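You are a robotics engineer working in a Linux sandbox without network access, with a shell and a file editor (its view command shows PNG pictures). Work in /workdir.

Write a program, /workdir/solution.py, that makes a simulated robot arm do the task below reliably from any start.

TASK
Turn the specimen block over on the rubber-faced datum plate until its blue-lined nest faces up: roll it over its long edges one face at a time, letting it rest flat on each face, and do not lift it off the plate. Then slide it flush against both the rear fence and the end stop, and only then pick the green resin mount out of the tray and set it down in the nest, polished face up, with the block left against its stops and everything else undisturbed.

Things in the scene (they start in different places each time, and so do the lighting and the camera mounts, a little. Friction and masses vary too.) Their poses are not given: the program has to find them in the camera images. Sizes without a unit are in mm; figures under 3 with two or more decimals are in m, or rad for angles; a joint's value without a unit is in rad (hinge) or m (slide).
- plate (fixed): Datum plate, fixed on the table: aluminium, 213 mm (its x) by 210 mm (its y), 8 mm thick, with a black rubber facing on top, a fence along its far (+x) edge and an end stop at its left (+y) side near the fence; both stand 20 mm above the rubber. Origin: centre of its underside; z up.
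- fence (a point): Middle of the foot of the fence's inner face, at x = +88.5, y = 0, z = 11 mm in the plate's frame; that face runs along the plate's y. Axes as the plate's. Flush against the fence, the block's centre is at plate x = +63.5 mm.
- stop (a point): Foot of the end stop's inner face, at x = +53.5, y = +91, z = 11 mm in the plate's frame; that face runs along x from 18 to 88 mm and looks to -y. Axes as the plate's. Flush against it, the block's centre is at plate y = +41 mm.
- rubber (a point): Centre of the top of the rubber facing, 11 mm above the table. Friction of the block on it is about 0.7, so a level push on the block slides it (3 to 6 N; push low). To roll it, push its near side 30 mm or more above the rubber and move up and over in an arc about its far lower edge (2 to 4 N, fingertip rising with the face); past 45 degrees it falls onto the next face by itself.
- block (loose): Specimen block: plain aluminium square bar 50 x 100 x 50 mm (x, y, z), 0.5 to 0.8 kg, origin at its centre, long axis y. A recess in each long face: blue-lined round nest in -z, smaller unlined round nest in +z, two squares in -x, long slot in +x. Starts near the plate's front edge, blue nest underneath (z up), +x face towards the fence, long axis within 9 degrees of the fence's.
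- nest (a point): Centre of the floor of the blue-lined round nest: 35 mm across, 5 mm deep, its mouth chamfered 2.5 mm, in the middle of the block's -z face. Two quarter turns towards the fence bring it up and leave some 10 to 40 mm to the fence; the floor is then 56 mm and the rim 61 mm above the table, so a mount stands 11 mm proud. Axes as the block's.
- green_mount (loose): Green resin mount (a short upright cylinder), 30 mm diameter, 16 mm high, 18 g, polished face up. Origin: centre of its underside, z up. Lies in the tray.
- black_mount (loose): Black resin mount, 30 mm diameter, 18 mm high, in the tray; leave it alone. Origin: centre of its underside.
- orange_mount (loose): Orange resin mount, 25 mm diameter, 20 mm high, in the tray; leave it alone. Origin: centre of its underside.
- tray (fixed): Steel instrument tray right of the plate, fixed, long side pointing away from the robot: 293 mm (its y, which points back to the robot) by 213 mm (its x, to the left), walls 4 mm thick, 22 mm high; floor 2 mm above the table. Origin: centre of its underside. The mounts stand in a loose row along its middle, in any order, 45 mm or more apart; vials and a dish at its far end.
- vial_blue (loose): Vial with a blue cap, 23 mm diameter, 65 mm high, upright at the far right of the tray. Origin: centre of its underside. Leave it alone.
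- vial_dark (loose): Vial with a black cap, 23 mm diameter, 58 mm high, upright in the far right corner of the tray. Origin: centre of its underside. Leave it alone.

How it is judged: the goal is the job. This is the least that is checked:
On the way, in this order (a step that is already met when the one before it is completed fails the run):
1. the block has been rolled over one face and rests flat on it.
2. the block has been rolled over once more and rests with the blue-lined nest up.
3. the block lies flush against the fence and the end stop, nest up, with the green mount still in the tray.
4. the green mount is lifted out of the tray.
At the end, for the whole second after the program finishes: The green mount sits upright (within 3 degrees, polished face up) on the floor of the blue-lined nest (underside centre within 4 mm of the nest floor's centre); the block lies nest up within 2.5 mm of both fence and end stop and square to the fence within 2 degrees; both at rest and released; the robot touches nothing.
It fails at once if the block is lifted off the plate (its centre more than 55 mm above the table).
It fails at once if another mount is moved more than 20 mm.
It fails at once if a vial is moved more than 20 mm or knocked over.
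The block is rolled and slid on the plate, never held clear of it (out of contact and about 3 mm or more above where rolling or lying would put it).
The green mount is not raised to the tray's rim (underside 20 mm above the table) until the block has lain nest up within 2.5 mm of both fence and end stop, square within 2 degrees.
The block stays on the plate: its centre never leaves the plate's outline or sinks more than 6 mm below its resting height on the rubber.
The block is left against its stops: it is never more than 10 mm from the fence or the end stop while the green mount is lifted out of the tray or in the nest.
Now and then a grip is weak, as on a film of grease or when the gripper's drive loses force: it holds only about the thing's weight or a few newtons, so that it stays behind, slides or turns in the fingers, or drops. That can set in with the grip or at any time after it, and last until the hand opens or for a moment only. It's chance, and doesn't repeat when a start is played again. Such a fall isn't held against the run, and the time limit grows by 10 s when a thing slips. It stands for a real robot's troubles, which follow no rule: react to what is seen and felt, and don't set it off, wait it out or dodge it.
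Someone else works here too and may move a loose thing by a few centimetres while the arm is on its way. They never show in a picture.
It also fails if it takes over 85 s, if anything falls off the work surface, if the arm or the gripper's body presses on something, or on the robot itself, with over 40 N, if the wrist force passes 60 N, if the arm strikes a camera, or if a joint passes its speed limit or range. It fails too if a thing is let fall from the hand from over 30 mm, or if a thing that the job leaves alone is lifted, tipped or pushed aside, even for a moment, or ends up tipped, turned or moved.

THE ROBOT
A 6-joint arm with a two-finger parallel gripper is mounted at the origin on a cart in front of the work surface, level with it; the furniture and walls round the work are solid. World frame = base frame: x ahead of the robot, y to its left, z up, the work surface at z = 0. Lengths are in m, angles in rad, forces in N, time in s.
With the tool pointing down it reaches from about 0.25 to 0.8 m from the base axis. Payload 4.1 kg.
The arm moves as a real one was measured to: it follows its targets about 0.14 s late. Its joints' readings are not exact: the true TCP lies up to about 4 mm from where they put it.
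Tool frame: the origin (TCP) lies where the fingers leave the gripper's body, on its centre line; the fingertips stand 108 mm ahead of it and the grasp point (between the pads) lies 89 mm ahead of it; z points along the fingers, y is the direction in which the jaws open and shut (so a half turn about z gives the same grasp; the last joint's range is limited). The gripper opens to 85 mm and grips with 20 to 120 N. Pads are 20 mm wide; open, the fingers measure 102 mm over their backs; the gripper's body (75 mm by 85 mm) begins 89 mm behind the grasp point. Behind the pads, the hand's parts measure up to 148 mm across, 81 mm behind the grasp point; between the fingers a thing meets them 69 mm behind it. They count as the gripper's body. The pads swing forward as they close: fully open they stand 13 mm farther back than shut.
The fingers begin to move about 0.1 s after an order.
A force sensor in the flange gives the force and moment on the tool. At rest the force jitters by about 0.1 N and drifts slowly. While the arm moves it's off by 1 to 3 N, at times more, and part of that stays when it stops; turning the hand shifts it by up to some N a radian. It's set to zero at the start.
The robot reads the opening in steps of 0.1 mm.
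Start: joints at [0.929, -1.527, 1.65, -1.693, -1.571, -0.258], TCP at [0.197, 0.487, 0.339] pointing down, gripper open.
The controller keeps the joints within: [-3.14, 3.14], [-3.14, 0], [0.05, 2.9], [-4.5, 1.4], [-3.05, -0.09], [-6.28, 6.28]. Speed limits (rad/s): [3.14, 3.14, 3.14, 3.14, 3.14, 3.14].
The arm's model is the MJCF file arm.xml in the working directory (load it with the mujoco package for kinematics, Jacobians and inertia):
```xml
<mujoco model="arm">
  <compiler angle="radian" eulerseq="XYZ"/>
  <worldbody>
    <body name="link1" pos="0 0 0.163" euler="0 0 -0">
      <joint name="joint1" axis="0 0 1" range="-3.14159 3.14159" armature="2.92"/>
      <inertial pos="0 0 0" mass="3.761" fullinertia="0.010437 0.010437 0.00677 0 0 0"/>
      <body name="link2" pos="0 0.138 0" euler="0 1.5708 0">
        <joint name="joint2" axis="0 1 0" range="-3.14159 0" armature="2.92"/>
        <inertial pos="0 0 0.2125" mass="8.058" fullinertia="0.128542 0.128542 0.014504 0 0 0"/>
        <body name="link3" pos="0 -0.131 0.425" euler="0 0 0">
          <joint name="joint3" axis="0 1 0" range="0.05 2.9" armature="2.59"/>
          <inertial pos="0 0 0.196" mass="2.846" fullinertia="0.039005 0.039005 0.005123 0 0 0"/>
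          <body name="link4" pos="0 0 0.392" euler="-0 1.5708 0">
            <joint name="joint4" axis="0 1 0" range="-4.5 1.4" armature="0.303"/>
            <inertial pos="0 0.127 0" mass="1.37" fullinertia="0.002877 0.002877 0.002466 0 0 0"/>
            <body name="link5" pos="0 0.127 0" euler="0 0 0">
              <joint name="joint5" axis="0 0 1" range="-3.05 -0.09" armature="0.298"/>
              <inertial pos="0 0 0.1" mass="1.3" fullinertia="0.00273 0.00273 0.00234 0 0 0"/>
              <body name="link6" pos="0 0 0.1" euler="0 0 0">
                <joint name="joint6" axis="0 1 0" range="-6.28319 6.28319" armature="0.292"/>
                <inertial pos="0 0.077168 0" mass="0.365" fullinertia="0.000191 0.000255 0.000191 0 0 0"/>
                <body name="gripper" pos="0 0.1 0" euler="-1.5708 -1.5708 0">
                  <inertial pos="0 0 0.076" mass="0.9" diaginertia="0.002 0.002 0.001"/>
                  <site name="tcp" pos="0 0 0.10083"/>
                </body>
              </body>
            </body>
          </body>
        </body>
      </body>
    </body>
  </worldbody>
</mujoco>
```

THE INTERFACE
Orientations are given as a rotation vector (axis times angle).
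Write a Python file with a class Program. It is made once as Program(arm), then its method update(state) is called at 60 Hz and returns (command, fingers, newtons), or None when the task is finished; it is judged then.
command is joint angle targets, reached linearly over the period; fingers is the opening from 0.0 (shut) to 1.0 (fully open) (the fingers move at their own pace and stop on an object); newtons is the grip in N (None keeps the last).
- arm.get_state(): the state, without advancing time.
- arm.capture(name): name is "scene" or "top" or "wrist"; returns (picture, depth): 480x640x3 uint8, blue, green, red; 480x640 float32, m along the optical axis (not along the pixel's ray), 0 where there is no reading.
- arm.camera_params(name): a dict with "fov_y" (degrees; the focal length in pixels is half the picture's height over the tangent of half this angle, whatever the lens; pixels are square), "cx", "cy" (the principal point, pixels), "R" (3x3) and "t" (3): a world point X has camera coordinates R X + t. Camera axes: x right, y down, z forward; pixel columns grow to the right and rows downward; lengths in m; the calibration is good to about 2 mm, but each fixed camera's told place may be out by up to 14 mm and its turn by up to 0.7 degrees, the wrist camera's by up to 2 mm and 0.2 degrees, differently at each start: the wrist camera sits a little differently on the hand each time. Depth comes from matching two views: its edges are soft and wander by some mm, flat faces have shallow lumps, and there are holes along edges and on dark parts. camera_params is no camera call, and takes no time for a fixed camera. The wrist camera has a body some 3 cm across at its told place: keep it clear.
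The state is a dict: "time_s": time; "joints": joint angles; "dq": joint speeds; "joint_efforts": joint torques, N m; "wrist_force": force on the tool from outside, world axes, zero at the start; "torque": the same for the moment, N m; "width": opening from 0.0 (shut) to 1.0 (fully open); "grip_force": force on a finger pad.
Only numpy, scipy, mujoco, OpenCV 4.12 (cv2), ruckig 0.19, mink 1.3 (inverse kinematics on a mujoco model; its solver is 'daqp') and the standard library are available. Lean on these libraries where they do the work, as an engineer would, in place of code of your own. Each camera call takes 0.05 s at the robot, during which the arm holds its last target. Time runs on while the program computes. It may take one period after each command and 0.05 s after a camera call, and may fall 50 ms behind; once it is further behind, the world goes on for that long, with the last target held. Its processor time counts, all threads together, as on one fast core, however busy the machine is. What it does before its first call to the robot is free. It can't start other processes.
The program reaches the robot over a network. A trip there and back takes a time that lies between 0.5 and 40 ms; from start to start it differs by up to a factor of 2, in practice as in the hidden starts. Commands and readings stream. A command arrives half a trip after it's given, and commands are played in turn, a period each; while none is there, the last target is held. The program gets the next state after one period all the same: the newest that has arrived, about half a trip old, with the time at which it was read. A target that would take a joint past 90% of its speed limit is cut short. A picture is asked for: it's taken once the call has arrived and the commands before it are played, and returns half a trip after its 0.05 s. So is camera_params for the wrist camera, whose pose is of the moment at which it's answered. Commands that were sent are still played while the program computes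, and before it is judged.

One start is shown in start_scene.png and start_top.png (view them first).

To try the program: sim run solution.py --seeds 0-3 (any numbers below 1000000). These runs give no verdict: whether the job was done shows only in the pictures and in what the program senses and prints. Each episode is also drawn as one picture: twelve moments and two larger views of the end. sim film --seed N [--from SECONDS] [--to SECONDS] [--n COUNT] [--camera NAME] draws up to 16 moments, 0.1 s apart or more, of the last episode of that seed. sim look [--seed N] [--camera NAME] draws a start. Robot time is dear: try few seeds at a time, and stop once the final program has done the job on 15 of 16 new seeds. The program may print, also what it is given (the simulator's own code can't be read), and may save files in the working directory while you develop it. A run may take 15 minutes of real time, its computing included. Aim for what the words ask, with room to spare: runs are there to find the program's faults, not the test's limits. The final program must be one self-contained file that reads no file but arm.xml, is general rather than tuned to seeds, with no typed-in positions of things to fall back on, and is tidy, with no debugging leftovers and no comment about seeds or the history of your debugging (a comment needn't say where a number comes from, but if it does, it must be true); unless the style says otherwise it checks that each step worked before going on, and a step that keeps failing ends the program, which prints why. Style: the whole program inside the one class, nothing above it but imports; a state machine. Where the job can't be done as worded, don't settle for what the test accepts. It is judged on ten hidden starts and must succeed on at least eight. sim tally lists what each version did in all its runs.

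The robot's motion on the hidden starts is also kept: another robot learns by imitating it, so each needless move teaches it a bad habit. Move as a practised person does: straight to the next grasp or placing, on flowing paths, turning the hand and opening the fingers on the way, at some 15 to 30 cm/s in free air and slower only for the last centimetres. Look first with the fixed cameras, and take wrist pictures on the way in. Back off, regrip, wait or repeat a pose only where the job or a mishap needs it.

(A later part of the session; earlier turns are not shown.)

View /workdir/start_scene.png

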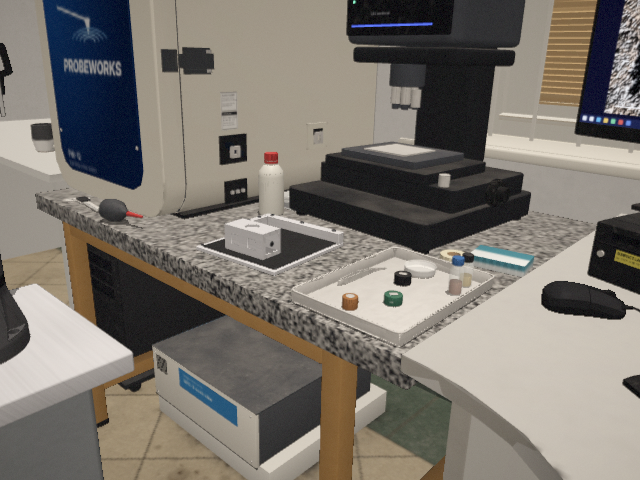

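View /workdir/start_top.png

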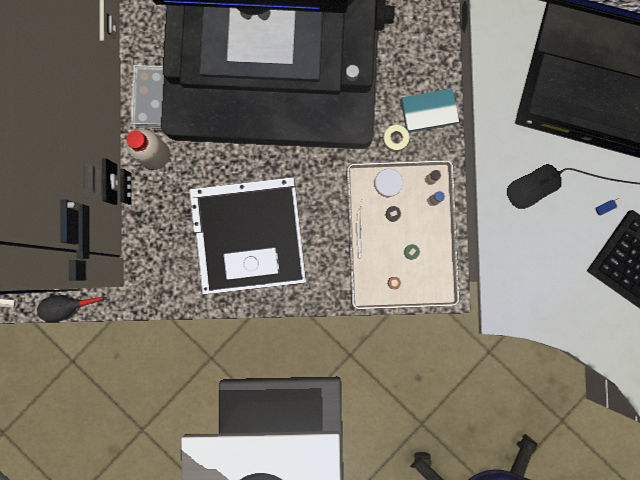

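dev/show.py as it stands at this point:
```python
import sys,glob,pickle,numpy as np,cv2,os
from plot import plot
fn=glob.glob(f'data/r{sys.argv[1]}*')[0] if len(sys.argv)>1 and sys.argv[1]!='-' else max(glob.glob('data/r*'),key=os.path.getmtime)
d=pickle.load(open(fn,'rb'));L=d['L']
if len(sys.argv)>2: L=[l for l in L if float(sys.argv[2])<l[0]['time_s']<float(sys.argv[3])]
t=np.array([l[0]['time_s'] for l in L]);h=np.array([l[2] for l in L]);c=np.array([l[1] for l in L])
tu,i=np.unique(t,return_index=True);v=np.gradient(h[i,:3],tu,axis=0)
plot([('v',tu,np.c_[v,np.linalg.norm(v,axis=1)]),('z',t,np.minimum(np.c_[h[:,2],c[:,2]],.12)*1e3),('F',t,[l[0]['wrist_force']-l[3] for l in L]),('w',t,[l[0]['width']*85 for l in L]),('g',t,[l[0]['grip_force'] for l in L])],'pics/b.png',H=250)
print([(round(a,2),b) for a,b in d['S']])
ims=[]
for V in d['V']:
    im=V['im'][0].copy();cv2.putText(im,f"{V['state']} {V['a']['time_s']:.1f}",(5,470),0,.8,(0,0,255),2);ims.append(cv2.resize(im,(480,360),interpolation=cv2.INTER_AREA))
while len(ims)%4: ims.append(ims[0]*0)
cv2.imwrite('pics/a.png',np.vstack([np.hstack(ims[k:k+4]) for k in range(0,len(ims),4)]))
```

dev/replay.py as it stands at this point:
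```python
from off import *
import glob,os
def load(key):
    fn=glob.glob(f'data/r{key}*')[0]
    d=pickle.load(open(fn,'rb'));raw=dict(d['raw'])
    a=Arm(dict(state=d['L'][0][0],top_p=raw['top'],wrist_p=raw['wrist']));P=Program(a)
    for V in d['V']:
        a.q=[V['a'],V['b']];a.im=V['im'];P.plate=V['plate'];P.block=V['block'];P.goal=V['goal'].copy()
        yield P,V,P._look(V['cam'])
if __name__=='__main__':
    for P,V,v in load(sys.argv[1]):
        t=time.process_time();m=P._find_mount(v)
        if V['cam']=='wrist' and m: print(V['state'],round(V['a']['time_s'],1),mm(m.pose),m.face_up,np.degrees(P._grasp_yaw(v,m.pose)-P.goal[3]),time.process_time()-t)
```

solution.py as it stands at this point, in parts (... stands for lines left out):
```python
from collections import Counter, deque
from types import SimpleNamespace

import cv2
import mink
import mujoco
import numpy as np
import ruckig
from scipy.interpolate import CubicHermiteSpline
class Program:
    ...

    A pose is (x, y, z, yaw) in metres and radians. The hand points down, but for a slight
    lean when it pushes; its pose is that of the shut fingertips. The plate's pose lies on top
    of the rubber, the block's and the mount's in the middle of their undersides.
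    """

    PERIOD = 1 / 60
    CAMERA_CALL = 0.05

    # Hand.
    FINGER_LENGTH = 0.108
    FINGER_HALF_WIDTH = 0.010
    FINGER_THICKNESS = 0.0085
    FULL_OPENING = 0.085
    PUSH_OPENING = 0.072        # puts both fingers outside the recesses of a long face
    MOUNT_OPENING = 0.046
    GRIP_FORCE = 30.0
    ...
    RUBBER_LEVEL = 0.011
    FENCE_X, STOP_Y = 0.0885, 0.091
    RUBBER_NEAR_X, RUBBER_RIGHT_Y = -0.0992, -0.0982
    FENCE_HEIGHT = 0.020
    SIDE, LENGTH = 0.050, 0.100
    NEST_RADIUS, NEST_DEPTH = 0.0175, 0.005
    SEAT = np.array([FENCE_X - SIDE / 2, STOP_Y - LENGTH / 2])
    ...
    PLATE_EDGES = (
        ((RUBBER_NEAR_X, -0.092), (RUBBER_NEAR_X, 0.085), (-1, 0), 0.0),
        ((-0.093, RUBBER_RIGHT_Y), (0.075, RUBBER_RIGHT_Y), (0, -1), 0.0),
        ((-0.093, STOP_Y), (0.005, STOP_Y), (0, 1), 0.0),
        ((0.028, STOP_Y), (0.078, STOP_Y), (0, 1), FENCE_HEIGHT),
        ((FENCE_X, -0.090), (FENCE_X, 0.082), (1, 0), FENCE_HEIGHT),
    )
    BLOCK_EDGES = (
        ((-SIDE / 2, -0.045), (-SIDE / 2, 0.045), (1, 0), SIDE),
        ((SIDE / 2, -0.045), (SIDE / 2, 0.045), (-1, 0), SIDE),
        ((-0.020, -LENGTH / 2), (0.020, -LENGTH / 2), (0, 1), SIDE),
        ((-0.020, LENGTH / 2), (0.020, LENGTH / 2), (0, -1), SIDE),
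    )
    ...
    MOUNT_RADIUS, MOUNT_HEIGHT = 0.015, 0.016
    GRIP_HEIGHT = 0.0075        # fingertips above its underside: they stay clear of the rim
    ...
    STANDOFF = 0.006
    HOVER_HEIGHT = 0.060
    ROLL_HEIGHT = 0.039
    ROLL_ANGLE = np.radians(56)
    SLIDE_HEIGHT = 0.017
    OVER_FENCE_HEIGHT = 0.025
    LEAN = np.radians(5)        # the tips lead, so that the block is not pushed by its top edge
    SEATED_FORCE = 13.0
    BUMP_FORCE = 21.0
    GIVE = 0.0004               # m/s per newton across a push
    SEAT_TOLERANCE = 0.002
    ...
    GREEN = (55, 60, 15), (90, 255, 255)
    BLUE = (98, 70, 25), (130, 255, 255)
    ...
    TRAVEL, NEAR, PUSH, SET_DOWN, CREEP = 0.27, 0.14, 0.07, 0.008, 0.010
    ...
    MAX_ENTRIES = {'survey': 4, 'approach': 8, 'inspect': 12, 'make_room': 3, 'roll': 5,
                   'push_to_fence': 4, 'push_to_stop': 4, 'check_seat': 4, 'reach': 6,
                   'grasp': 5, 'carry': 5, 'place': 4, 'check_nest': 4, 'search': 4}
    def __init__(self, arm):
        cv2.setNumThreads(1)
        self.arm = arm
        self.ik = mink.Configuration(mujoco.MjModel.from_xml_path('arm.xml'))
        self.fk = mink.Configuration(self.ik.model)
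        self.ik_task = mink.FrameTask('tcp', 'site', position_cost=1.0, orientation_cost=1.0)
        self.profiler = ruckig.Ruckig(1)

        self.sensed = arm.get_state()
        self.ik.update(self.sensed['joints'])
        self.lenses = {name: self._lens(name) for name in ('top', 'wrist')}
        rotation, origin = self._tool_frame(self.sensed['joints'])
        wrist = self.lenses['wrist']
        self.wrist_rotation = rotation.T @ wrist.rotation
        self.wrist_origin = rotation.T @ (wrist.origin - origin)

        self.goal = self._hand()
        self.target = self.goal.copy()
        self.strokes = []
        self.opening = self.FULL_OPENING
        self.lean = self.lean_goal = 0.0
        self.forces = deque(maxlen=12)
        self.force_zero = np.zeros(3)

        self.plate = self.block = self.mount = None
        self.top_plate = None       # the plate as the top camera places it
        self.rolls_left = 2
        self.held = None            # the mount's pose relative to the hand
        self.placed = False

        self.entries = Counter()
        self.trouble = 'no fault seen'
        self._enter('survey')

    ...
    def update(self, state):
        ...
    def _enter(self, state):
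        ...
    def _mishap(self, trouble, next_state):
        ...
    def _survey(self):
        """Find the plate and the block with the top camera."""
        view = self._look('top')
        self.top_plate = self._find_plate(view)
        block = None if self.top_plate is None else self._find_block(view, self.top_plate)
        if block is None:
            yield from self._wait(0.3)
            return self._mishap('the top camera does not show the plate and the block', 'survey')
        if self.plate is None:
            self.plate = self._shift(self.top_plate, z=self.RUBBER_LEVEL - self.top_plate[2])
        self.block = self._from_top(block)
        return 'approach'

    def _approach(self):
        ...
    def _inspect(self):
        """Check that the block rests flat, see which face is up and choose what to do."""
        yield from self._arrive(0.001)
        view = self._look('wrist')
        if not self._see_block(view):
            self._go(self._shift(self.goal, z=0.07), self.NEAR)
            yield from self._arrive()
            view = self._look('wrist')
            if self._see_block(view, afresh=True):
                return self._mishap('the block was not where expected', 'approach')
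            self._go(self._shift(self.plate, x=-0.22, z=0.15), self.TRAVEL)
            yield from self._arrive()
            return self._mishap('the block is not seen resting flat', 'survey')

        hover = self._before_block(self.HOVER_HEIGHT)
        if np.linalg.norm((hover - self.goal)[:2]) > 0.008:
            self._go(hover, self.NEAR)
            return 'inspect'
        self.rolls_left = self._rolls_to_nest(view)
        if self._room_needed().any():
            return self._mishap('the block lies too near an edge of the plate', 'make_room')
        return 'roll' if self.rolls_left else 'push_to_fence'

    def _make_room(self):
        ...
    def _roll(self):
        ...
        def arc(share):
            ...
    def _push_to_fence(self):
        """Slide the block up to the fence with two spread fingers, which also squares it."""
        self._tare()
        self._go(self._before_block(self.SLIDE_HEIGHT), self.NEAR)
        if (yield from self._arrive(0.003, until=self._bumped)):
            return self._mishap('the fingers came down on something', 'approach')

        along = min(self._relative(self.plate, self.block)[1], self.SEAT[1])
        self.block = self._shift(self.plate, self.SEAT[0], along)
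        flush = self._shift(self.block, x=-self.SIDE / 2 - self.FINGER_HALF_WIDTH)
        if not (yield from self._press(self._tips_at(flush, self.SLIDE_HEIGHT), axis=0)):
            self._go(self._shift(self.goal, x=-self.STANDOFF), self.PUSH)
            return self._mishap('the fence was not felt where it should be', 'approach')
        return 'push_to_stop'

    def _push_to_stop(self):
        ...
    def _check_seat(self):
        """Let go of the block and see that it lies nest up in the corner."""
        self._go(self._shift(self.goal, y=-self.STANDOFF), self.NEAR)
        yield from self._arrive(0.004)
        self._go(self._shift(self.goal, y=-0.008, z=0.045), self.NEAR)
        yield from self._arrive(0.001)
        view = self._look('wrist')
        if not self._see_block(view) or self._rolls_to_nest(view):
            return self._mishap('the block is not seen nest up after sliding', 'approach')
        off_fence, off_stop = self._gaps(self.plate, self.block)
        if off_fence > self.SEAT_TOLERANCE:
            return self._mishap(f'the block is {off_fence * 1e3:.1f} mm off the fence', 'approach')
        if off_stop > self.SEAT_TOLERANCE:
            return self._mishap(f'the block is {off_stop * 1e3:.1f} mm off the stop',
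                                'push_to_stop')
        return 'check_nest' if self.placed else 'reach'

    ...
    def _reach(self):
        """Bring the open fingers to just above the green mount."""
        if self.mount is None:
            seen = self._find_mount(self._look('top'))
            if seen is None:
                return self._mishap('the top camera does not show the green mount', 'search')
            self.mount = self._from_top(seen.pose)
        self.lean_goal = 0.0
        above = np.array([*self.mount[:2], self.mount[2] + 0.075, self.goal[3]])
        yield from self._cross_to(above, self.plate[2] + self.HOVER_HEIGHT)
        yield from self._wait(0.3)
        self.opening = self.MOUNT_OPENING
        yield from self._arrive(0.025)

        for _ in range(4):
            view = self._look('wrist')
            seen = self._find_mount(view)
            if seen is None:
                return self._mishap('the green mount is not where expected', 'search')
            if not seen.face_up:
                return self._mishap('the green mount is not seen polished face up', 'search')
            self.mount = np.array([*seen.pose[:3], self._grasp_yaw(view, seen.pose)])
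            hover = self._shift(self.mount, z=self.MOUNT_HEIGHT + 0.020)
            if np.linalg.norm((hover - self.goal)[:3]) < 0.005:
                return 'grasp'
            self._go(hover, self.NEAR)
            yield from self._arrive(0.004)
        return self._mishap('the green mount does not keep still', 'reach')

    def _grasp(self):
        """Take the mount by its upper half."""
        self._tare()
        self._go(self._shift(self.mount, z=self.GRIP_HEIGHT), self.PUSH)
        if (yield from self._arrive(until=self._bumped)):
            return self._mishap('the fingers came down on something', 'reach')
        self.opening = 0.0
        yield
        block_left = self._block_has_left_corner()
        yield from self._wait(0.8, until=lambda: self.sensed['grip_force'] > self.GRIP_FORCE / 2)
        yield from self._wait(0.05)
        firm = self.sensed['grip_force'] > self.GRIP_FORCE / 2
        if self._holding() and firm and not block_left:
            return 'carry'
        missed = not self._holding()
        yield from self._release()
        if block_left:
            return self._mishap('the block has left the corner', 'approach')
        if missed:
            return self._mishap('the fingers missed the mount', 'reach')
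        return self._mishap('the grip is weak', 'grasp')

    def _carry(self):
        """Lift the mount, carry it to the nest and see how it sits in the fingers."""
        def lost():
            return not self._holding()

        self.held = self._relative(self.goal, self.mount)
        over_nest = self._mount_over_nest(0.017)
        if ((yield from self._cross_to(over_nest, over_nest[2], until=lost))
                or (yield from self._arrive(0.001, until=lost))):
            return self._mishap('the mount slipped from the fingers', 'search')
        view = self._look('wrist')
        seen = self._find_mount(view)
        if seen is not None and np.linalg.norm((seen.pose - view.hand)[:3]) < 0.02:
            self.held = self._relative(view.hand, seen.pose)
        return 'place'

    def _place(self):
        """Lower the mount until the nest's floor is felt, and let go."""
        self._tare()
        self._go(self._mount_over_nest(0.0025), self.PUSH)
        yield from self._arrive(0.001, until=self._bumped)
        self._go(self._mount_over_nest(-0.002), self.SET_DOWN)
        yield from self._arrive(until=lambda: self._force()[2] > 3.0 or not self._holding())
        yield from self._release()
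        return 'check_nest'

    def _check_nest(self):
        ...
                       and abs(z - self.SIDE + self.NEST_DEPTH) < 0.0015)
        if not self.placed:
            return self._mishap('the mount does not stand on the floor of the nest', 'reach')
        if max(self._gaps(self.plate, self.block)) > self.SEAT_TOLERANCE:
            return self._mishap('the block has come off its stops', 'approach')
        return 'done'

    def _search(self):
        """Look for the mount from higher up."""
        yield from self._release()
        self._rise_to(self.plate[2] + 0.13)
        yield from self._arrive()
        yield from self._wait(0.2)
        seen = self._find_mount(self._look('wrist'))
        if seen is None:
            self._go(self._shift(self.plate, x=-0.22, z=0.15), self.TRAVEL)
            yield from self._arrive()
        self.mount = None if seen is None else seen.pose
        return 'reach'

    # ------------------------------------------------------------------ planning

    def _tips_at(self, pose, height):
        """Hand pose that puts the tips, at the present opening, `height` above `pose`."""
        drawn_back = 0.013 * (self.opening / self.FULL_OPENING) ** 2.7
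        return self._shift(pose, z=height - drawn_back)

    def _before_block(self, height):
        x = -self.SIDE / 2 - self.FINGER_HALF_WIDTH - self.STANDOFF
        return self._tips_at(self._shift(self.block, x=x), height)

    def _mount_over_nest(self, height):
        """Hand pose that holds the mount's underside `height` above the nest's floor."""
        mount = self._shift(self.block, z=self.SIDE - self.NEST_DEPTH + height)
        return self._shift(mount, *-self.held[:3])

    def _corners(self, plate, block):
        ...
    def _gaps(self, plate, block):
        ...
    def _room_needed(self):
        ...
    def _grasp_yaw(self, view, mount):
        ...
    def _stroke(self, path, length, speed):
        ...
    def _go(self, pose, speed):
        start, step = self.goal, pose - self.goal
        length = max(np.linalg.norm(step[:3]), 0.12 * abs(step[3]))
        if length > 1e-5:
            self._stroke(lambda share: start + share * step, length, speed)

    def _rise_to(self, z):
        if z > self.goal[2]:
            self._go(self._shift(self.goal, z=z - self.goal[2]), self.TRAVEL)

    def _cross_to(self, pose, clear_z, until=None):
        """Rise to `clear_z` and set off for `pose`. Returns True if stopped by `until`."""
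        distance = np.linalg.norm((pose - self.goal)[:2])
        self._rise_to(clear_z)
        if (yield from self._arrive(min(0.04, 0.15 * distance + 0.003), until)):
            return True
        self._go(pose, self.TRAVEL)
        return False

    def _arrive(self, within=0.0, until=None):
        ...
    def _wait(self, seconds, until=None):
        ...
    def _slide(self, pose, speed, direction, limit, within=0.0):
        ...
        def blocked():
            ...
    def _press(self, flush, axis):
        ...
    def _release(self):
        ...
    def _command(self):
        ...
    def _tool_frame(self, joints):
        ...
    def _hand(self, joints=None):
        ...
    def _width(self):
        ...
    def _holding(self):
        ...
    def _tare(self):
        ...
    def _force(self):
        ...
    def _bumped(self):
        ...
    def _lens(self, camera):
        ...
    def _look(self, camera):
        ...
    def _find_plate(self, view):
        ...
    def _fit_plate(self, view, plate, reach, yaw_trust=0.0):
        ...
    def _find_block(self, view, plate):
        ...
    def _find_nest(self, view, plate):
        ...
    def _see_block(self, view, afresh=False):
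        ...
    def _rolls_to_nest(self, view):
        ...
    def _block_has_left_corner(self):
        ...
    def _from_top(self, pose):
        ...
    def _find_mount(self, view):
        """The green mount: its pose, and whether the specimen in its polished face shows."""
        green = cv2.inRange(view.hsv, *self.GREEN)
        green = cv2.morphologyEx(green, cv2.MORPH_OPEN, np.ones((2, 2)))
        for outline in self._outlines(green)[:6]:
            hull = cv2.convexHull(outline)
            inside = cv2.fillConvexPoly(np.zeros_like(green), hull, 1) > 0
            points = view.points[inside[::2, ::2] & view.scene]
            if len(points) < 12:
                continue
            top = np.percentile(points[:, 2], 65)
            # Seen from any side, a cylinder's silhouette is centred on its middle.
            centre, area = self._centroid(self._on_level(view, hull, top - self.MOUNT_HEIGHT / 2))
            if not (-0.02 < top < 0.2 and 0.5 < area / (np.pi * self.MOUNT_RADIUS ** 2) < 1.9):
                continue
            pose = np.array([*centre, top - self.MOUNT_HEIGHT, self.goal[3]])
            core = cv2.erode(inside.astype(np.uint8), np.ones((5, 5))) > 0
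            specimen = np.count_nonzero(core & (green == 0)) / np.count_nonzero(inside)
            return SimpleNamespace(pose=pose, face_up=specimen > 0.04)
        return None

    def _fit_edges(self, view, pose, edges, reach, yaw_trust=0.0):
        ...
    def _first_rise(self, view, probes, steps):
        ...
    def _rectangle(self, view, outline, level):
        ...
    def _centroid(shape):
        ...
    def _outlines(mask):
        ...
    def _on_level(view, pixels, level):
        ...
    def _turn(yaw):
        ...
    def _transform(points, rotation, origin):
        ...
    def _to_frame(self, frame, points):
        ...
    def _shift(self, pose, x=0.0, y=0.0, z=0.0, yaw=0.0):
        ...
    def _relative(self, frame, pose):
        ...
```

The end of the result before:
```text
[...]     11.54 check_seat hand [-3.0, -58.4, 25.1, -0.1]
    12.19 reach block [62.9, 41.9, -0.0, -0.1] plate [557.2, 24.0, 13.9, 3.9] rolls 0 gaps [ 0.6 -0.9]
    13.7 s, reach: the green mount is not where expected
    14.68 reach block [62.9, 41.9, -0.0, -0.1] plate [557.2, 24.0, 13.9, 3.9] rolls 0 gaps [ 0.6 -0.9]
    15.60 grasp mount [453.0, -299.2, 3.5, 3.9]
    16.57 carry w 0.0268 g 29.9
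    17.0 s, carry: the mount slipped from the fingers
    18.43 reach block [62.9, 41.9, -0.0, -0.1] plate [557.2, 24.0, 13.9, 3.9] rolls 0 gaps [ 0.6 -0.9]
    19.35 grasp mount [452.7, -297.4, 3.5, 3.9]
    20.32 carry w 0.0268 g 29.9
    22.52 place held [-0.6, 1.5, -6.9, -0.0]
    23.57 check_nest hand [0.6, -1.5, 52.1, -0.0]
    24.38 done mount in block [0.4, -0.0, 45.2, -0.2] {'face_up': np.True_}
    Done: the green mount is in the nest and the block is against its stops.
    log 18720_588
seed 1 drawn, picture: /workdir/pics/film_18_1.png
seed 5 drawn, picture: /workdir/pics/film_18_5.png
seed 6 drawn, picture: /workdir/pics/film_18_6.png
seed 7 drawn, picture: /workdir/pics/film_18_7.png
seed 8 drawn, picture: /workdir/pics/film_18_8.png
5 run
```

```bash
cd /workdir; python dev/show.py 18562 ; cp pics/a.png pics/c.png; python dev/show.py 18720 7 26
```

View /workdir/pics/a.png

View /workdir/pics/b.png

View /workdir/pics/film_18_8.png

```text
[(0.0, 'survey'), (0.01, 'approach'), (2.56, 'inspect'), (2.89, 'roll'), (5.02, 'inspect'), (5.02, 'roll'), (7.15, 'inspect'), (7.15, 'push_to_fence'), (8.78, 'push_to_stop'), (11.6, 'check_seat'), (12.25, 'reach'), (13.66, 'search'), (14.6, 'reach'), (15.55, 'grasp'), (16.49, 'carry'), (18.54, 'place'), (19.61, 'check_nest'), (20.34, 'done')]
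[(0.0, 'survey'), (0.01, 'approach'), (2.44, 'inspect'), (2.77, 'roll'), (4.9, 'inspect'), (4.9, 'roll'), (7.03, 'inspect'), (7.03, 'push_to_fence'), (8.69, 'push_to_stop'), (11.54, 'check_seat'), (12.19, 'reach'), (13.73, 'search'), (14.68, 'reach'), (15.6, 'grasp'), (16.57, 'carry'), (16.98, 'search'), (18.43, 'reach'), (19.35, 'grasp'), (20.32, 'carry'), (22.52, 'place'), (23.57, 'check_nest'), (24.38, 'done')]
```

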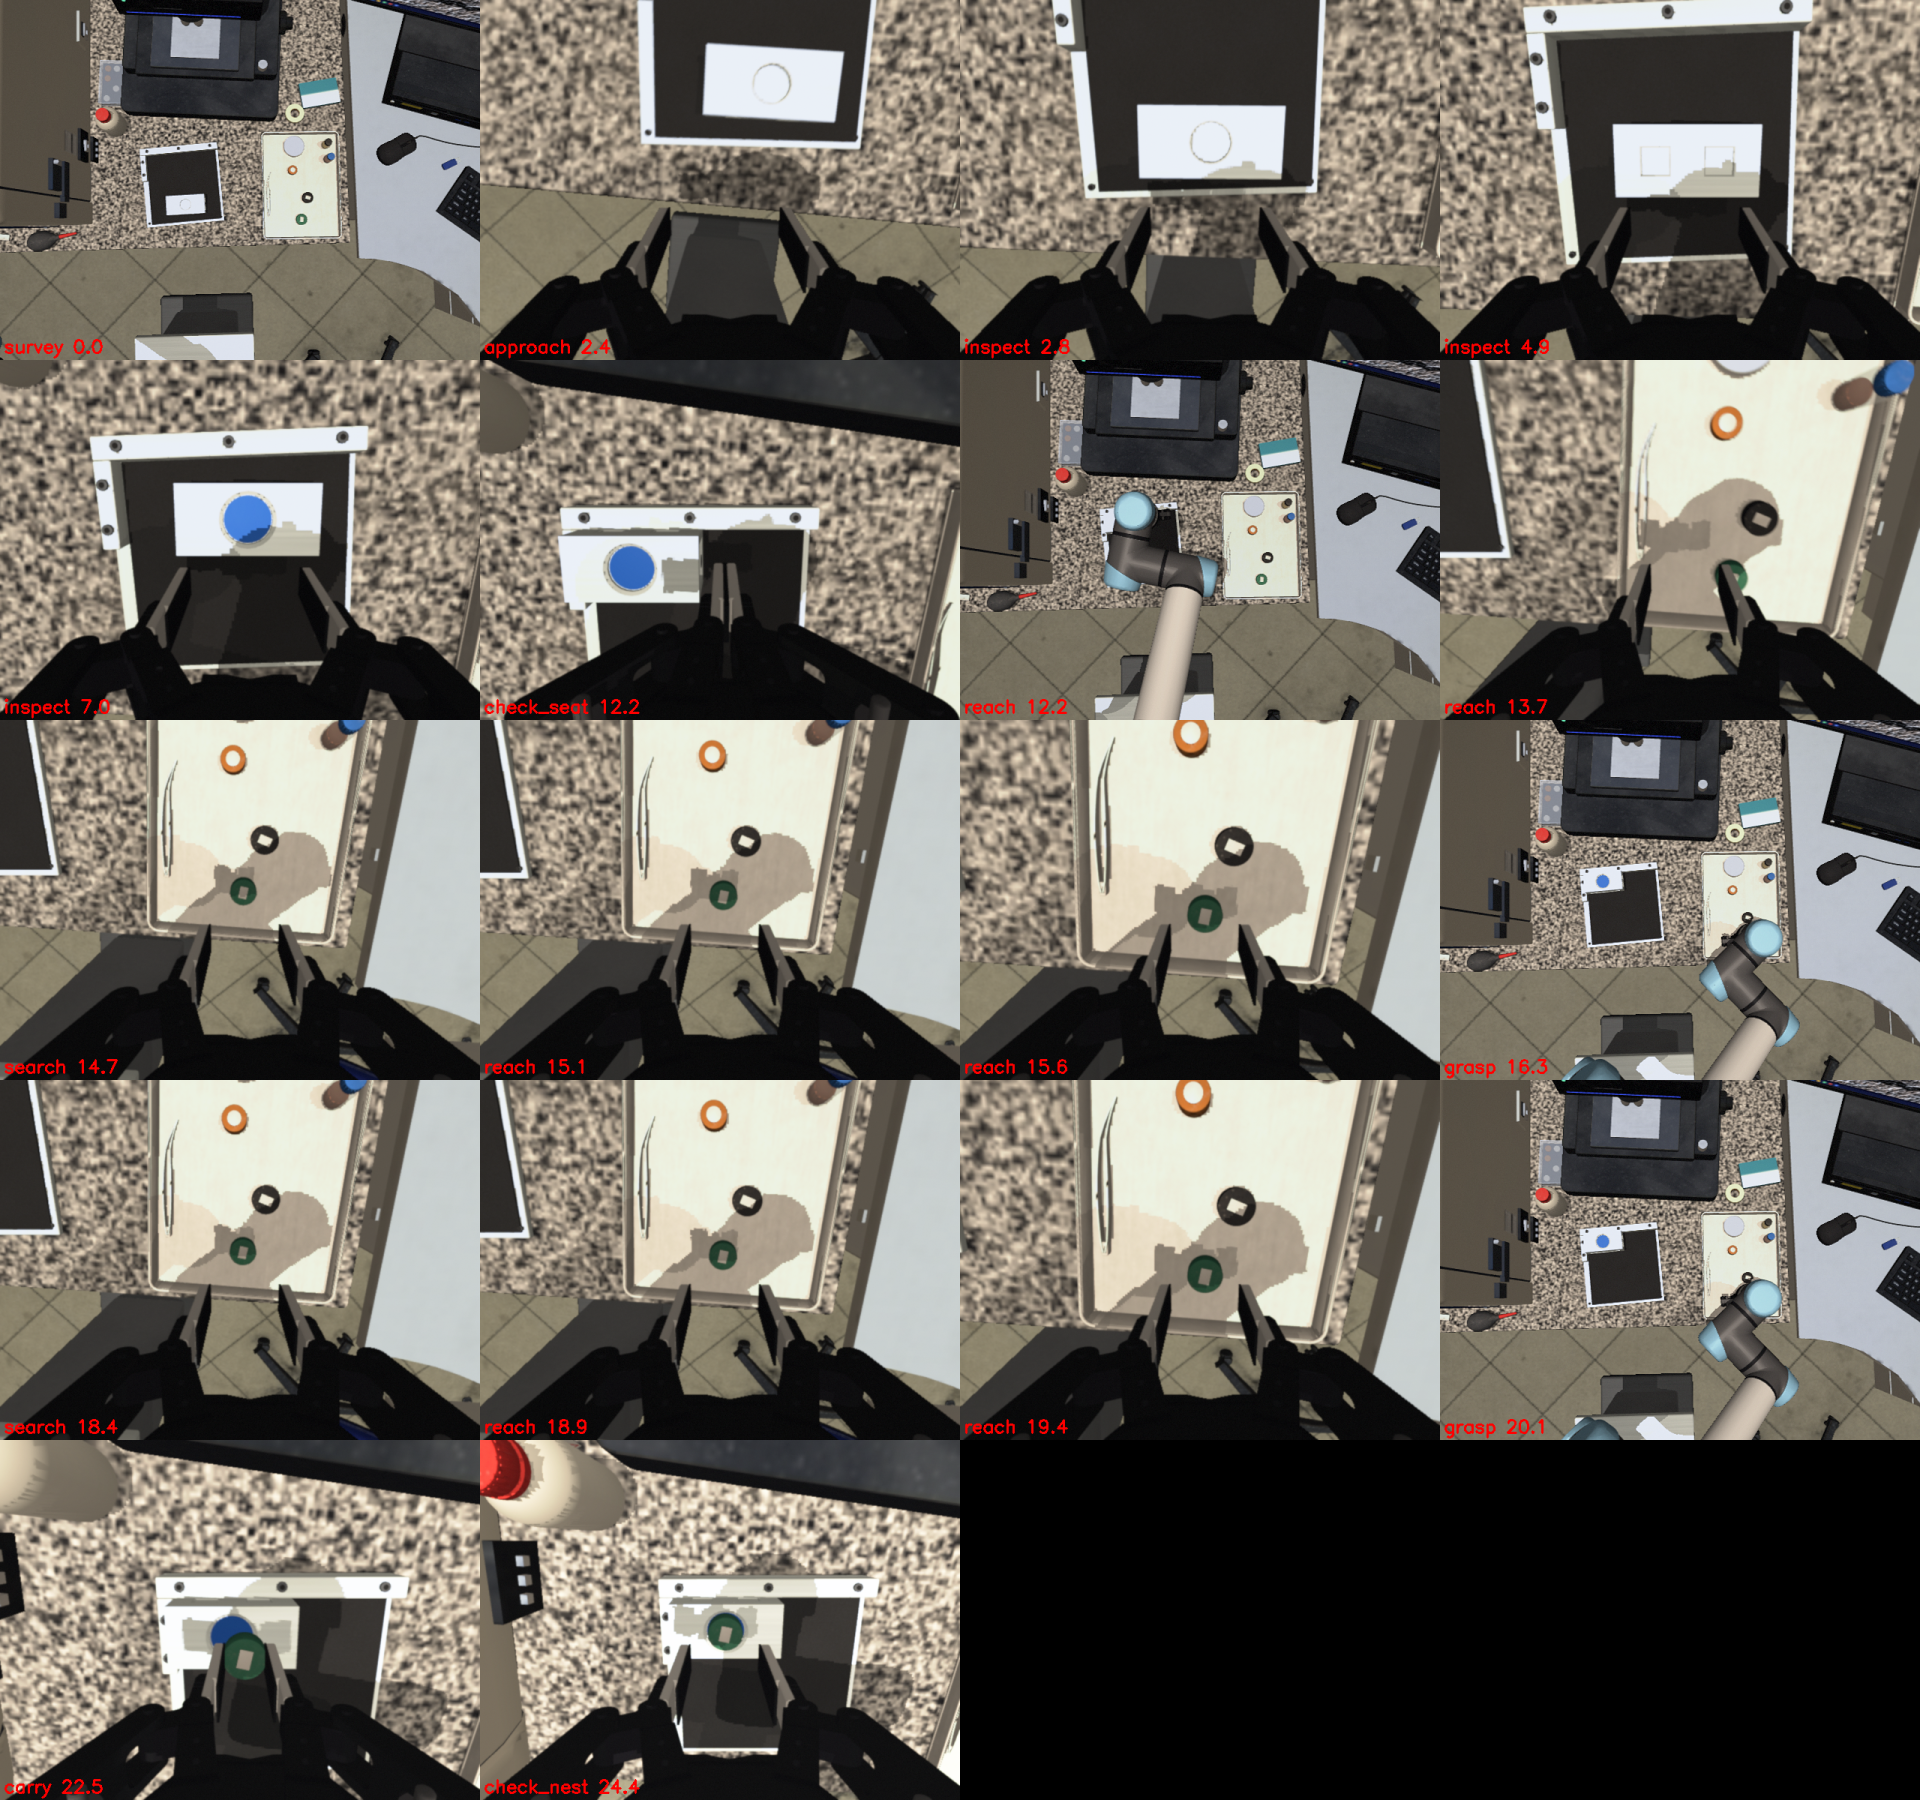

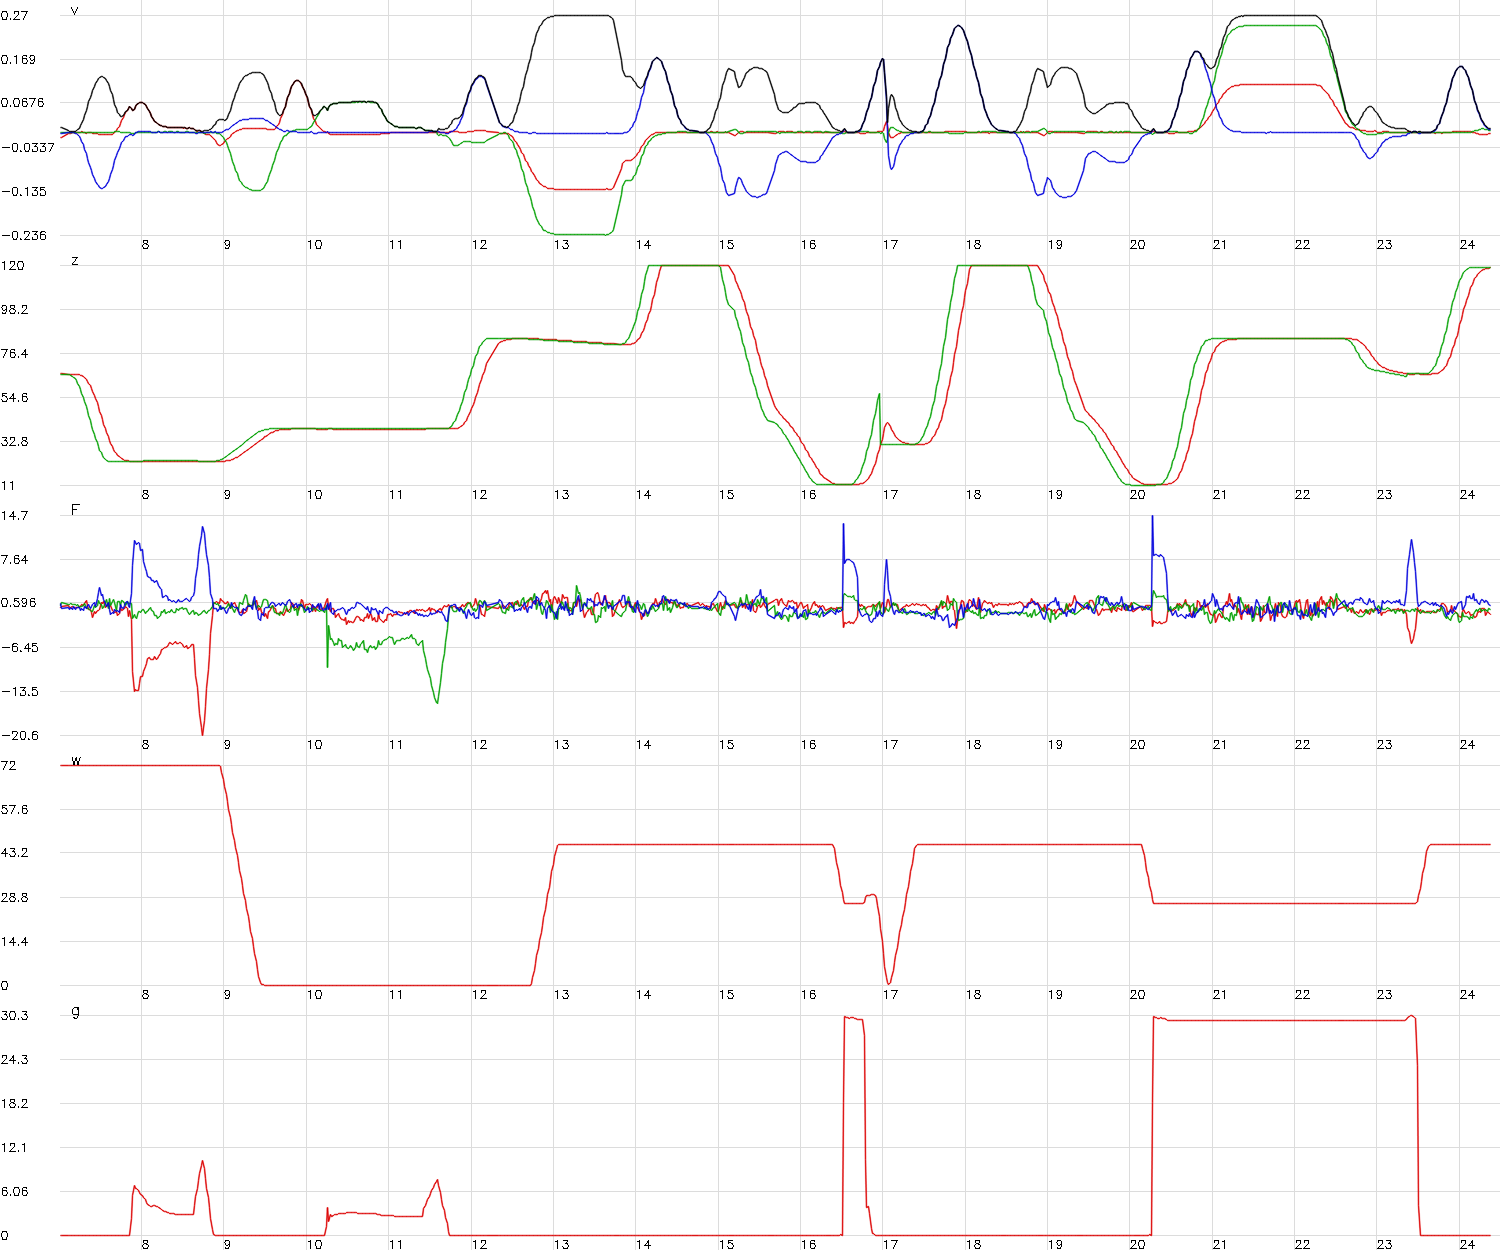

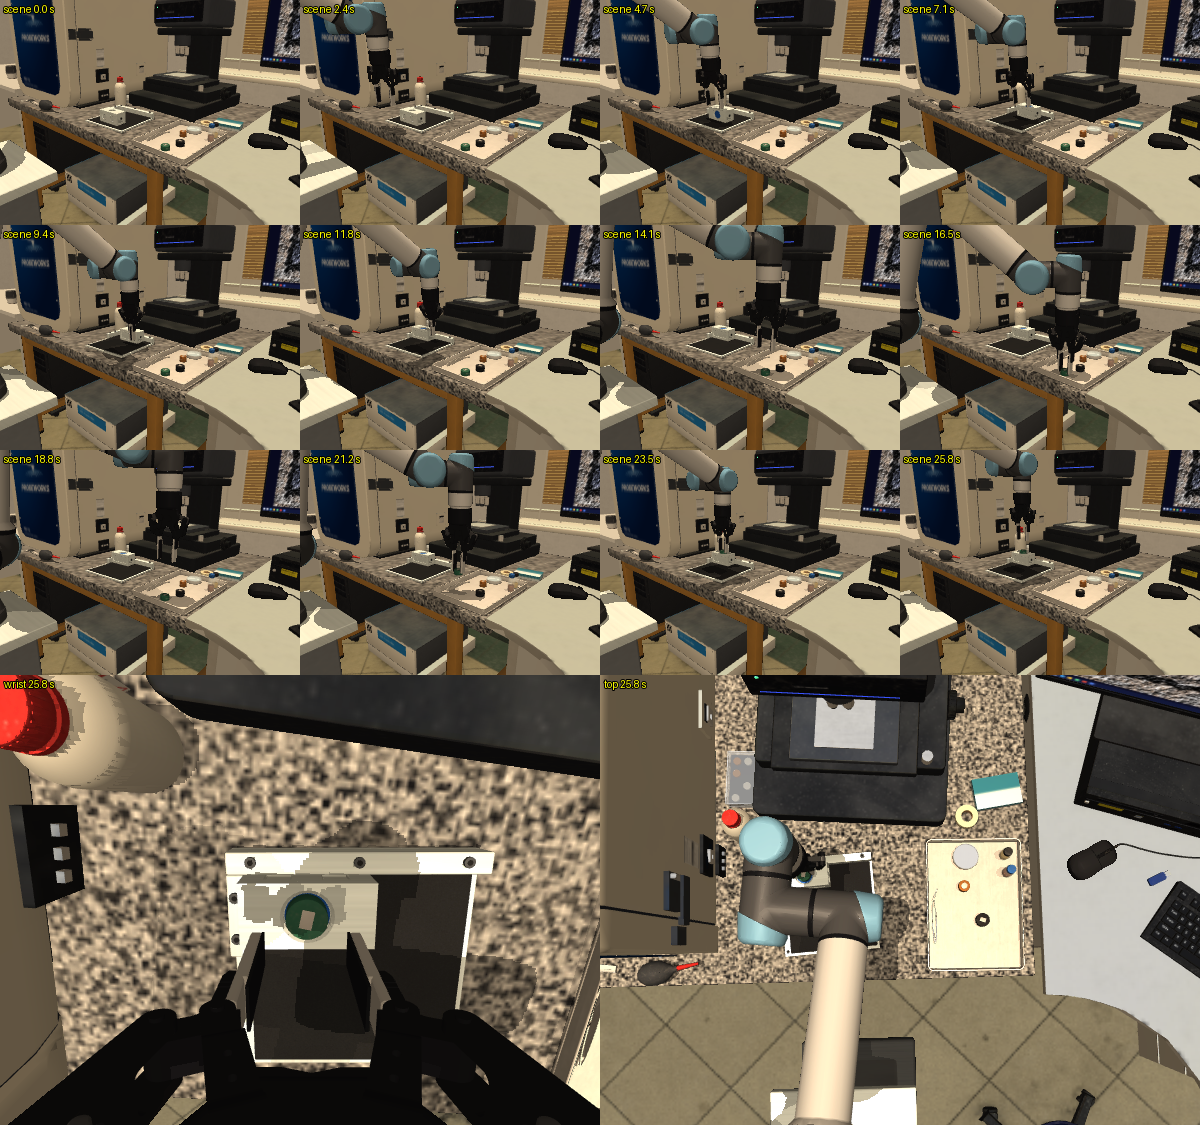

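```bash
cd /workdir; python - <<'E'
s=open('solution.py').read()
def rep(a,b):
    global s
    assert s.count(a)==1,(a,s.count(a)); s=s.replace(a,b)
def sect(a,b,new):
    global s
    i=s.index(a);j=s.index(b,i);s=s[:i]+new+s[j:]
rep("        self.top_plate = None       # the plate as the top camera places it\n","        self.top_plate = self.top_mount = None      # as the top camera places them\n")
rep("Find the plate and the block with the top camera.","Find the plate, the block and the green mount with the top camera.")
rep("""        if block is None:
            yield from self._wait(0.3)
            return self._mishap('the top camera does not show the plate and the block', 'survey')
""","""        self.top_mount = self._find_mount(view) or self.top_mount
        if block is None or self.top_mount is None:
            yield from self._wait(0.3)
            return self._mishap('the top camera misses the plate, the block or the mount', 'survey')
""")
rep("""self.SLIDE_HEIGHT), self.NEAR)
        if (yield from self._arrive(0.003, until""","""self.SLIDE_HEIGHT), self.NEAR)
        if (yield from self._arrive(0.0001, until""")
rep("""z=0.045), self.NEAR)
        yield from self._arrive(0.001)""","""z=0.045), self.NEAR)
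        yield from self._arrive(0.004)""")
sect("        if self.mount is None:\n            seen = self._find_mount(self._look('top'))","    def _grasp(self)",'''        if self.mount is None:
            self.mount = self._from_top(self.top_mount.pose)
        self.lean_goal = 0.0
        yield from self._cross_to(self._above_mount(), self.plate[2] + self.HOVER_HEIGHT)
        yield from self._wait(0.3, until=lambda: self.opening > 0)
        self.opening = self.MOUNT_OPENING
        yield from self._arrive(0.012)

        for _ in range(5):
            view = self._look('wrist')
            seen = self._find_mount(view)
            if seen is None:
                return self._mishap('the green mount is not where expected', 'search')
            self.mount = seen.pose
            if not seen.whole:
                self._go(self._above_mount(), self.NEAR)
                yield from self._arrive()
                continue
            if not seen.face_up:
                return self._mishap('the green mount does not lie polished face up', 'search')
            self.mount[3] = self._grasp_yaw(view, seen.pose)
            hover = self._shift(self.mount, z=self.MOUNT_HEIGHT + 0.020)
            if np.linalg.norm((hover - self.goal) * self.POSE_SCALE) < 0.005:
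                return 'grasp'
            yield from self._cross_to(hover, hover[2], self.NEAR)
            yield from self._arrive(0.004)
        return self._mishap('the wrist camera gets no steady view of the green mount', 'search')

''')
sect("        def lost():","        view = self._look('wrist')",'''        self.held = self._relative(self.goal, self.mount)
        over_nest = self._mount_over_nest(0.017)
        for _ in chain(self._cross_to(over_nest, over_nest[2]), self._arrive(0.001)):
            if not self._holding():
                self._halt(self.target)
                return self._mishap('the mount slipped from the fingers', 'search')
            yield
''')
rep("from types import","from itertools import chain\nfrom types import")
rep("if seen is not None and np.linalg.norm((seen.pose - view.hand)","if seen and seen.whole and np.linalg.norm((seen.pose - view.hand)")
rep("self._force()[2] > 3.0","self._force()[2] > 4.0")
sect("    def _search(self)","    # ------------------------------------------------------------------ planning",'''    def _search(self):
        """Look for the mount with the wrist camera, from higher up, then with the top camera."""
        self.opening = self.MOUNT_OPENING
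        for height in (0.075, 0.16):
            self._rise_to(self.plate[2] + height)
            yield from self._arrive()
            yield from self._wait(0.4)
            seen = self._find_mount(self._look('wrist'))
            if seen:
                self.mount = seen.pose
                in_nest = np.linalg.norm((seen.pose - self.block)[:2]) < 0.004
                return 'check_nest' if in_nest else 'reach'
        yield from self._clear_view()
        seen = self._find_mount(self._look('top'))
        if seen is None:
            return self._mishap('no camera shows the green mount', 'search')
        self.mount = self._from_top(seen.pose)
        return 'reach'

''')
rep("""            self._go(self._shift(self.plate, x=-0.22, z=0.15), self.TRAVEL)
            yield from self._arrive()
            return self._mishap('the block is not""","""            yield from self._clear_view()
            return self._mishap('the block is not""")
rep("""    def _mount_over_nest""",'''    def _above_mount(self):
        """Hand pose from which the mount shows just ahead of the fingertips."""
        return self._shift(np.array([*self.mount[:3], self.goal[3]]), x=-0.008, z=0.075)

    def _mount_over_nest''')
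sect("    def _cross_to","    def _wait",'''    def _cross_to(self, pose, clear_z, speed=TRAVEL):
        """Rise to `clear_z` if need be, and set off for `pose` as the rise ends."""
        if clear_z > self.goal[2]:
            self._rise_to(clear_z)
            distance = np.linalg.norm((pose - self.goal)[:2])
            yield from self._arrive(min(0.04, 0.15 * distance + 0.003))
        self._go(pose, speed)

    def _clear_view(self):
        """Take the arm out of the top camera's way."""
        aside = self._shift(self.plate, x=-0.22, z=0.15)
        yield from self._cross_to(aside, aside[2])
        yield from self._arrive()

    def _arrive(self, within=0.0, until=None):
        """Run until the target is `within` the goal. Stops and returns True on `until`."""
        while self.strokes and np.linalg.norm((self.target - self.goal) * self.POSE_SCALE) > within:
            if until and until():
                self._halt(self._hand())
                return True
            yield
        return False

    def _halt(self, pose):
        self.strokes = []
        self.goal = pose

''')
rep("length = max(np.linalg.norm(step[:3]), 0.12 * abs(step[3]))","length = np.linalg.norm(step * self.POSE_SCALE)")
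rep("    CAMERA_CALL = 0.05\n","    CAMERA_CALL = 0.05\n    POSE_SCALE = np.array([1.0, 1.0, 1.0, 0.12])     # weighs a turn against a move\n")
rep("""            if not (-0.02 < top < 0.2 and 0.5 < area / (np.pi * self.MOUNT_RADIUS ** 2) < 1.9):
                continue
""","""            share = area / (np.pi * self.MOUNT_RADIUS ** 2)
            if not (-0.02 < top < 0.2 and 0.15 < share < 1.9):
                continue
""")
rep("SimpleNamespace(pose=pose, face_up=specimen > 0.04)","SimpleNamespace(pose=pose, whole=share > 0.92, face_up=specimen > 0.04,share=share,spec=specimen)")
rep("its pose, and whether the specimen in its polished face shows.","its pose, whether all of it shows, and whether its specimen does.")
open('solution.py','w').write(s)
E
cat > dev/rm.py <<'E'
from replay import *
for fn in sorted(glob.glob('data/r18*')):
  key=fn[6:-4];print(key)
  for P,V,v in load(key):
    m=P._find_mount(v)
    if m: print(f"  {V['cam']:5s} {V['state'][:9]:9s} {V['a']['time_s']:5.1f}",mm(m.pose)[:3],round(m.share,2),round(m.spec,2))
    if V['state']=='inspect' and P._see_block(v):
        p=P._to_frame(P._shift(P.block,z=.05),v.points);x,y,z=abs(p[...,0]),abs(p[...,1]),p[...,2]*1e3;f=v.scene&(x<.022)&(y<.047)&(abs(z)<12);l=np.median(z[f&(x>.016)])
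        print('     face',P._rolls_to_nest(v),np.array([l,np.median(z[f&(x<.006)&(y<.006)])-l,np.median(z[f&(x<.006)&(abs(y-.023)<.003)])-l]))
E
python dev/rm.py
```

```text
18063_344
  top   survey      0.0 [ 597.85 -302.78    5.78] 0.85 0.23
     face 2 [-0.31 -4.89 -0.06]
     face 1 [-0.08  0.04 -1.91]
     face 0 [ 0.23 -4.78  0.07]
  top   reach      11.5 [ 597.96 -302.93    4.66] 0.85 0.23
  wrist reach      12.6 [ 594.61 -302.69    4.79] 1.11 0.2
  wrist reach      13.1 [ 594.37 -302.41    4.79] 1.09 0.2
  wrist carry      15.9 [631.28 -16.77  75.54] 1.18 0.18
  wrist check_nes  17.7 [633.44  -3.9   59.04] 1.09 0.19
18241_398
  top   survey      0.0 [ 502.72 -292.17  -12.46] 0.89 0.22
     face 2 [-0.39 -4.93  0.09]
     face 1 [-0.21  0.03 -2.09]
     face 0 [ 0.01 -4.44  0.22]
  top   reach      11.9 [ 502.69 -292.13  -11.78] 0.89 0.22
  wrist reach      13.2 [ 517.7  -299.79    3.33] 0.76 0.27
  wrist reach      13.6 [ 516.35 -296.7     3.01] 0.94 0.24
  wrist carry      16.5 [640.11   6.84  73.88] 1.12 0.19
  wrist check_nes  18.4 [643.9   17.97  57.7 ] 1.0 0.22
18242_399
  top   survey      0.0 [ 452.39 -309.88    6.4 ] 0.87 0.24
     face 2 [-0.   -5.09 -0.15]
     face 1 [ 0.03 -0.08 -2.07]
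     face 0 [ 0.21 -4.42  0.23]
  top   reach      12.2 [ 452.51 -309.84    7.5 ] 0.88 0.24
  wrist reach      13.5 [ 459.99 -300.86    3.22] 0.57 0.15
  wrist reach      14.0 [ 454.55 -297.41    3.69] 1.1 0.2
  wrist reach      14.2 [ 454.51 -297.22    3.77] 1.13 0.19
  wrist carry      17.1 [605.13  -9.46  74.89] 1.21 0.18
  wrist check_nes  18.9 [612.6    2.14  58.2 ] 1.1 0.2
18245_394
  top   survey      0.0 [ 510.72 -309.9    -6.77] 0.84 0.23
     face 2 [-0.25 -5.02  0.12]
     face 2 [-0.28 -5.11  0.  ]
  top   survey      4.5 [ 510.83 -310.09   -7.33] 0.85 0.23
     face 2 [-0.33 -4.94 -0.07]
     face 2 [-0.27 -5.14 -0.16]
     face 2 [-0.32 -5.03  0.1 ]
     face 1 [-0.22  0.1  -1.93]
     face 0 [ 0.08 -4.71  0.05]
18264_396
  top   survey      0.0 [ 520.7  -292.83    5.75] 0.86 0.22
     face 2 [-0.21 -5.02 -0.14]
     face 1 [-0.04  0.08 -2.  ]
     face 0 [ 0.42 -4.55  0.16]
  wrist inspect     7.9 [ 514.02 -287.2     0.57] 0.47 0.0
     face 0 [ 0.38 -4.82  0.12]
     face 0 [ 0.4  -4.57  0.04]
  top   reach      13.4 [ 520.72 -292.61    7.17] 0.86 0.22
  wrist reach      14.6 [ 510.43 -299.      2.98] 1.05 0.22
  wrist reach      15.0 [ 511.72 -295.37    1.87] 1.06 0.2
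  wrist carry      17.9 [615.82 -11.26  74.99] 1.22 0.17
  wrist check_nes  19.7 [621.07  -0.24  57.34] 1.1 0.19
18552_555
  top   survey      0.0 [ 510.72 -309.9    -6.77] 0.84 0.23
     face 2 [-0.28 -5.17 -0.08]
     face 1 [-0.19 -0.03 -2.11]
     face 0 [ 0.07 -4.53  0.14]
  top   reach      12.3 [ 510.81 -310.02   -6.81] 0.85 0.23
  wrist reach      13.8 [ 521.86 -330.13    4.88] 0.6 0.32
  wrist reach      14.2 [ 522.05 -323.94    4.63] 0.76 0.31
  wrist reach      14.4 [ 520.94 -324.92    4.68] 0.88 0.29
  wrist carry      17.6 [617.19  59.32  75.29] 1.12 0.19
  wrist check_nes  19.4 [619.96  69.9   58.95] 0.98 0.25
18554_557
  top   survey      0.0 [ 580.07 -285.86   -4.12] 0.85 0.23
     face 2 [-0.4  -4.98 -0.03]
     face 1 [-0.26  0.02 -1.99]
     face 0 [ 0.06 -4.51  0.1 ]
  top   reach      12.5 [ 580.33 -286.06   -6.02] 0.85 0.24
  wrist reach      13.7 [ 586.81 -286.18    3.86] 1.09 0.19
  wrist reach      14.2 [ 586.49 -285.81    3.49] 1.08 0.19
  wrist carry      17.1 [636.39  32.54  74.4 ] 1.19 0.18
  wrist check_nes  18.9 [639.41  45.95  57.84] 1.08 0.19
18555_562
  top   survey      0.0 [ 461.1  -299.78   -0.67] 0.87 0.23
     face 2 [-0.01 -4.85  0.01]
     face 1 [ 0.09 -0.03 -2.02]
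     face 0 [ 0.26 -4.55  0.08]
  top   reach      12.0 [ 461.07 -299.45    1.66] 0.87 0.24
  wrist reach      13.4 [ 460.53 -300.95    3.21] 0.8 0.23
  wrist reach      13.9 [ 458.09 -297.12    3.25] 1.1 0.19
  wrist carry      17.0 [625.34  43.17  74.25] 1.21 0.18
  wrist check_nes  18.8 [632.18  54.17  57.82] 1.09 0.2
18562_556
  top   survey      0.0 [ 443.85 -318.87    5.11] 0.8 0.27
     face 2 [-0.31 -5.04  0.02]
     face 1 [-0.11  0.02 -1.85]
     face 0 [ 0.18 -4.58  0.19]
  top   reach      12.3 [ 443.7  -318.79    4.7 ] 0.81 0.27
  wrist reach      13.7 [ 451.14 -320.31    4.91] 0.31 0.02
  wrist search     14.6 [ 445.67 -312.43    5.62] 0.99 0.21
  wrist reach      15.1 [ 445.61 -312.28    4.14] 1.01 0.2
  wrist reach      15.6 [ 445.8  -312.2     5.41] 1.08 0.19
  wrist carry      18.5 [621.56  -2.59  76.31] 1.21 0.17
  wrist check_nes  20.3 [628.51   7.81  59.99] 1.08 0.19
18720_588
  top   survey      0.0 [ 449.92 -306.82    6.5 ] 0.86 0.21
     face 2 [-0.34 -5.01  0.11]
     face 1 [-0.15 -0.02 -1.96]
     face 0 [ 0.19 -4.55  0.03]
  top   reach      12.2 [ 449.88 -307.11    4.47] 0.86 0.22
  wrist reach      13.7 [ 457.04 -305.6     4.27] 0.48 0.15
  wrist search     14.7 [ 452.76 -299.69    4.94] 0.97 0.23
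  wrist reach      15.1 [ 452.79 -299.53    4.63] 0.98 0.22
  wrist reach      15.6 [ 452.96 -299.18    3.51] 1.06 0.2
  wrist search     18.4 [ 452.4  -297.88    4.71] 0.99 0.22
  wrist reach      18.9 [ 452.63 -297.72    4.7 ] 0.99 0.22
  wrist reach      19.4 [ 452.66 -297.39    3.49] 1.06 0.2
  wrist carry      22.5 [611.82  60.99  76.52] 1.2 0.18
  wrist check_nes  24.4 [617.7   70.02  59.2 ] 1.08 0.2
```

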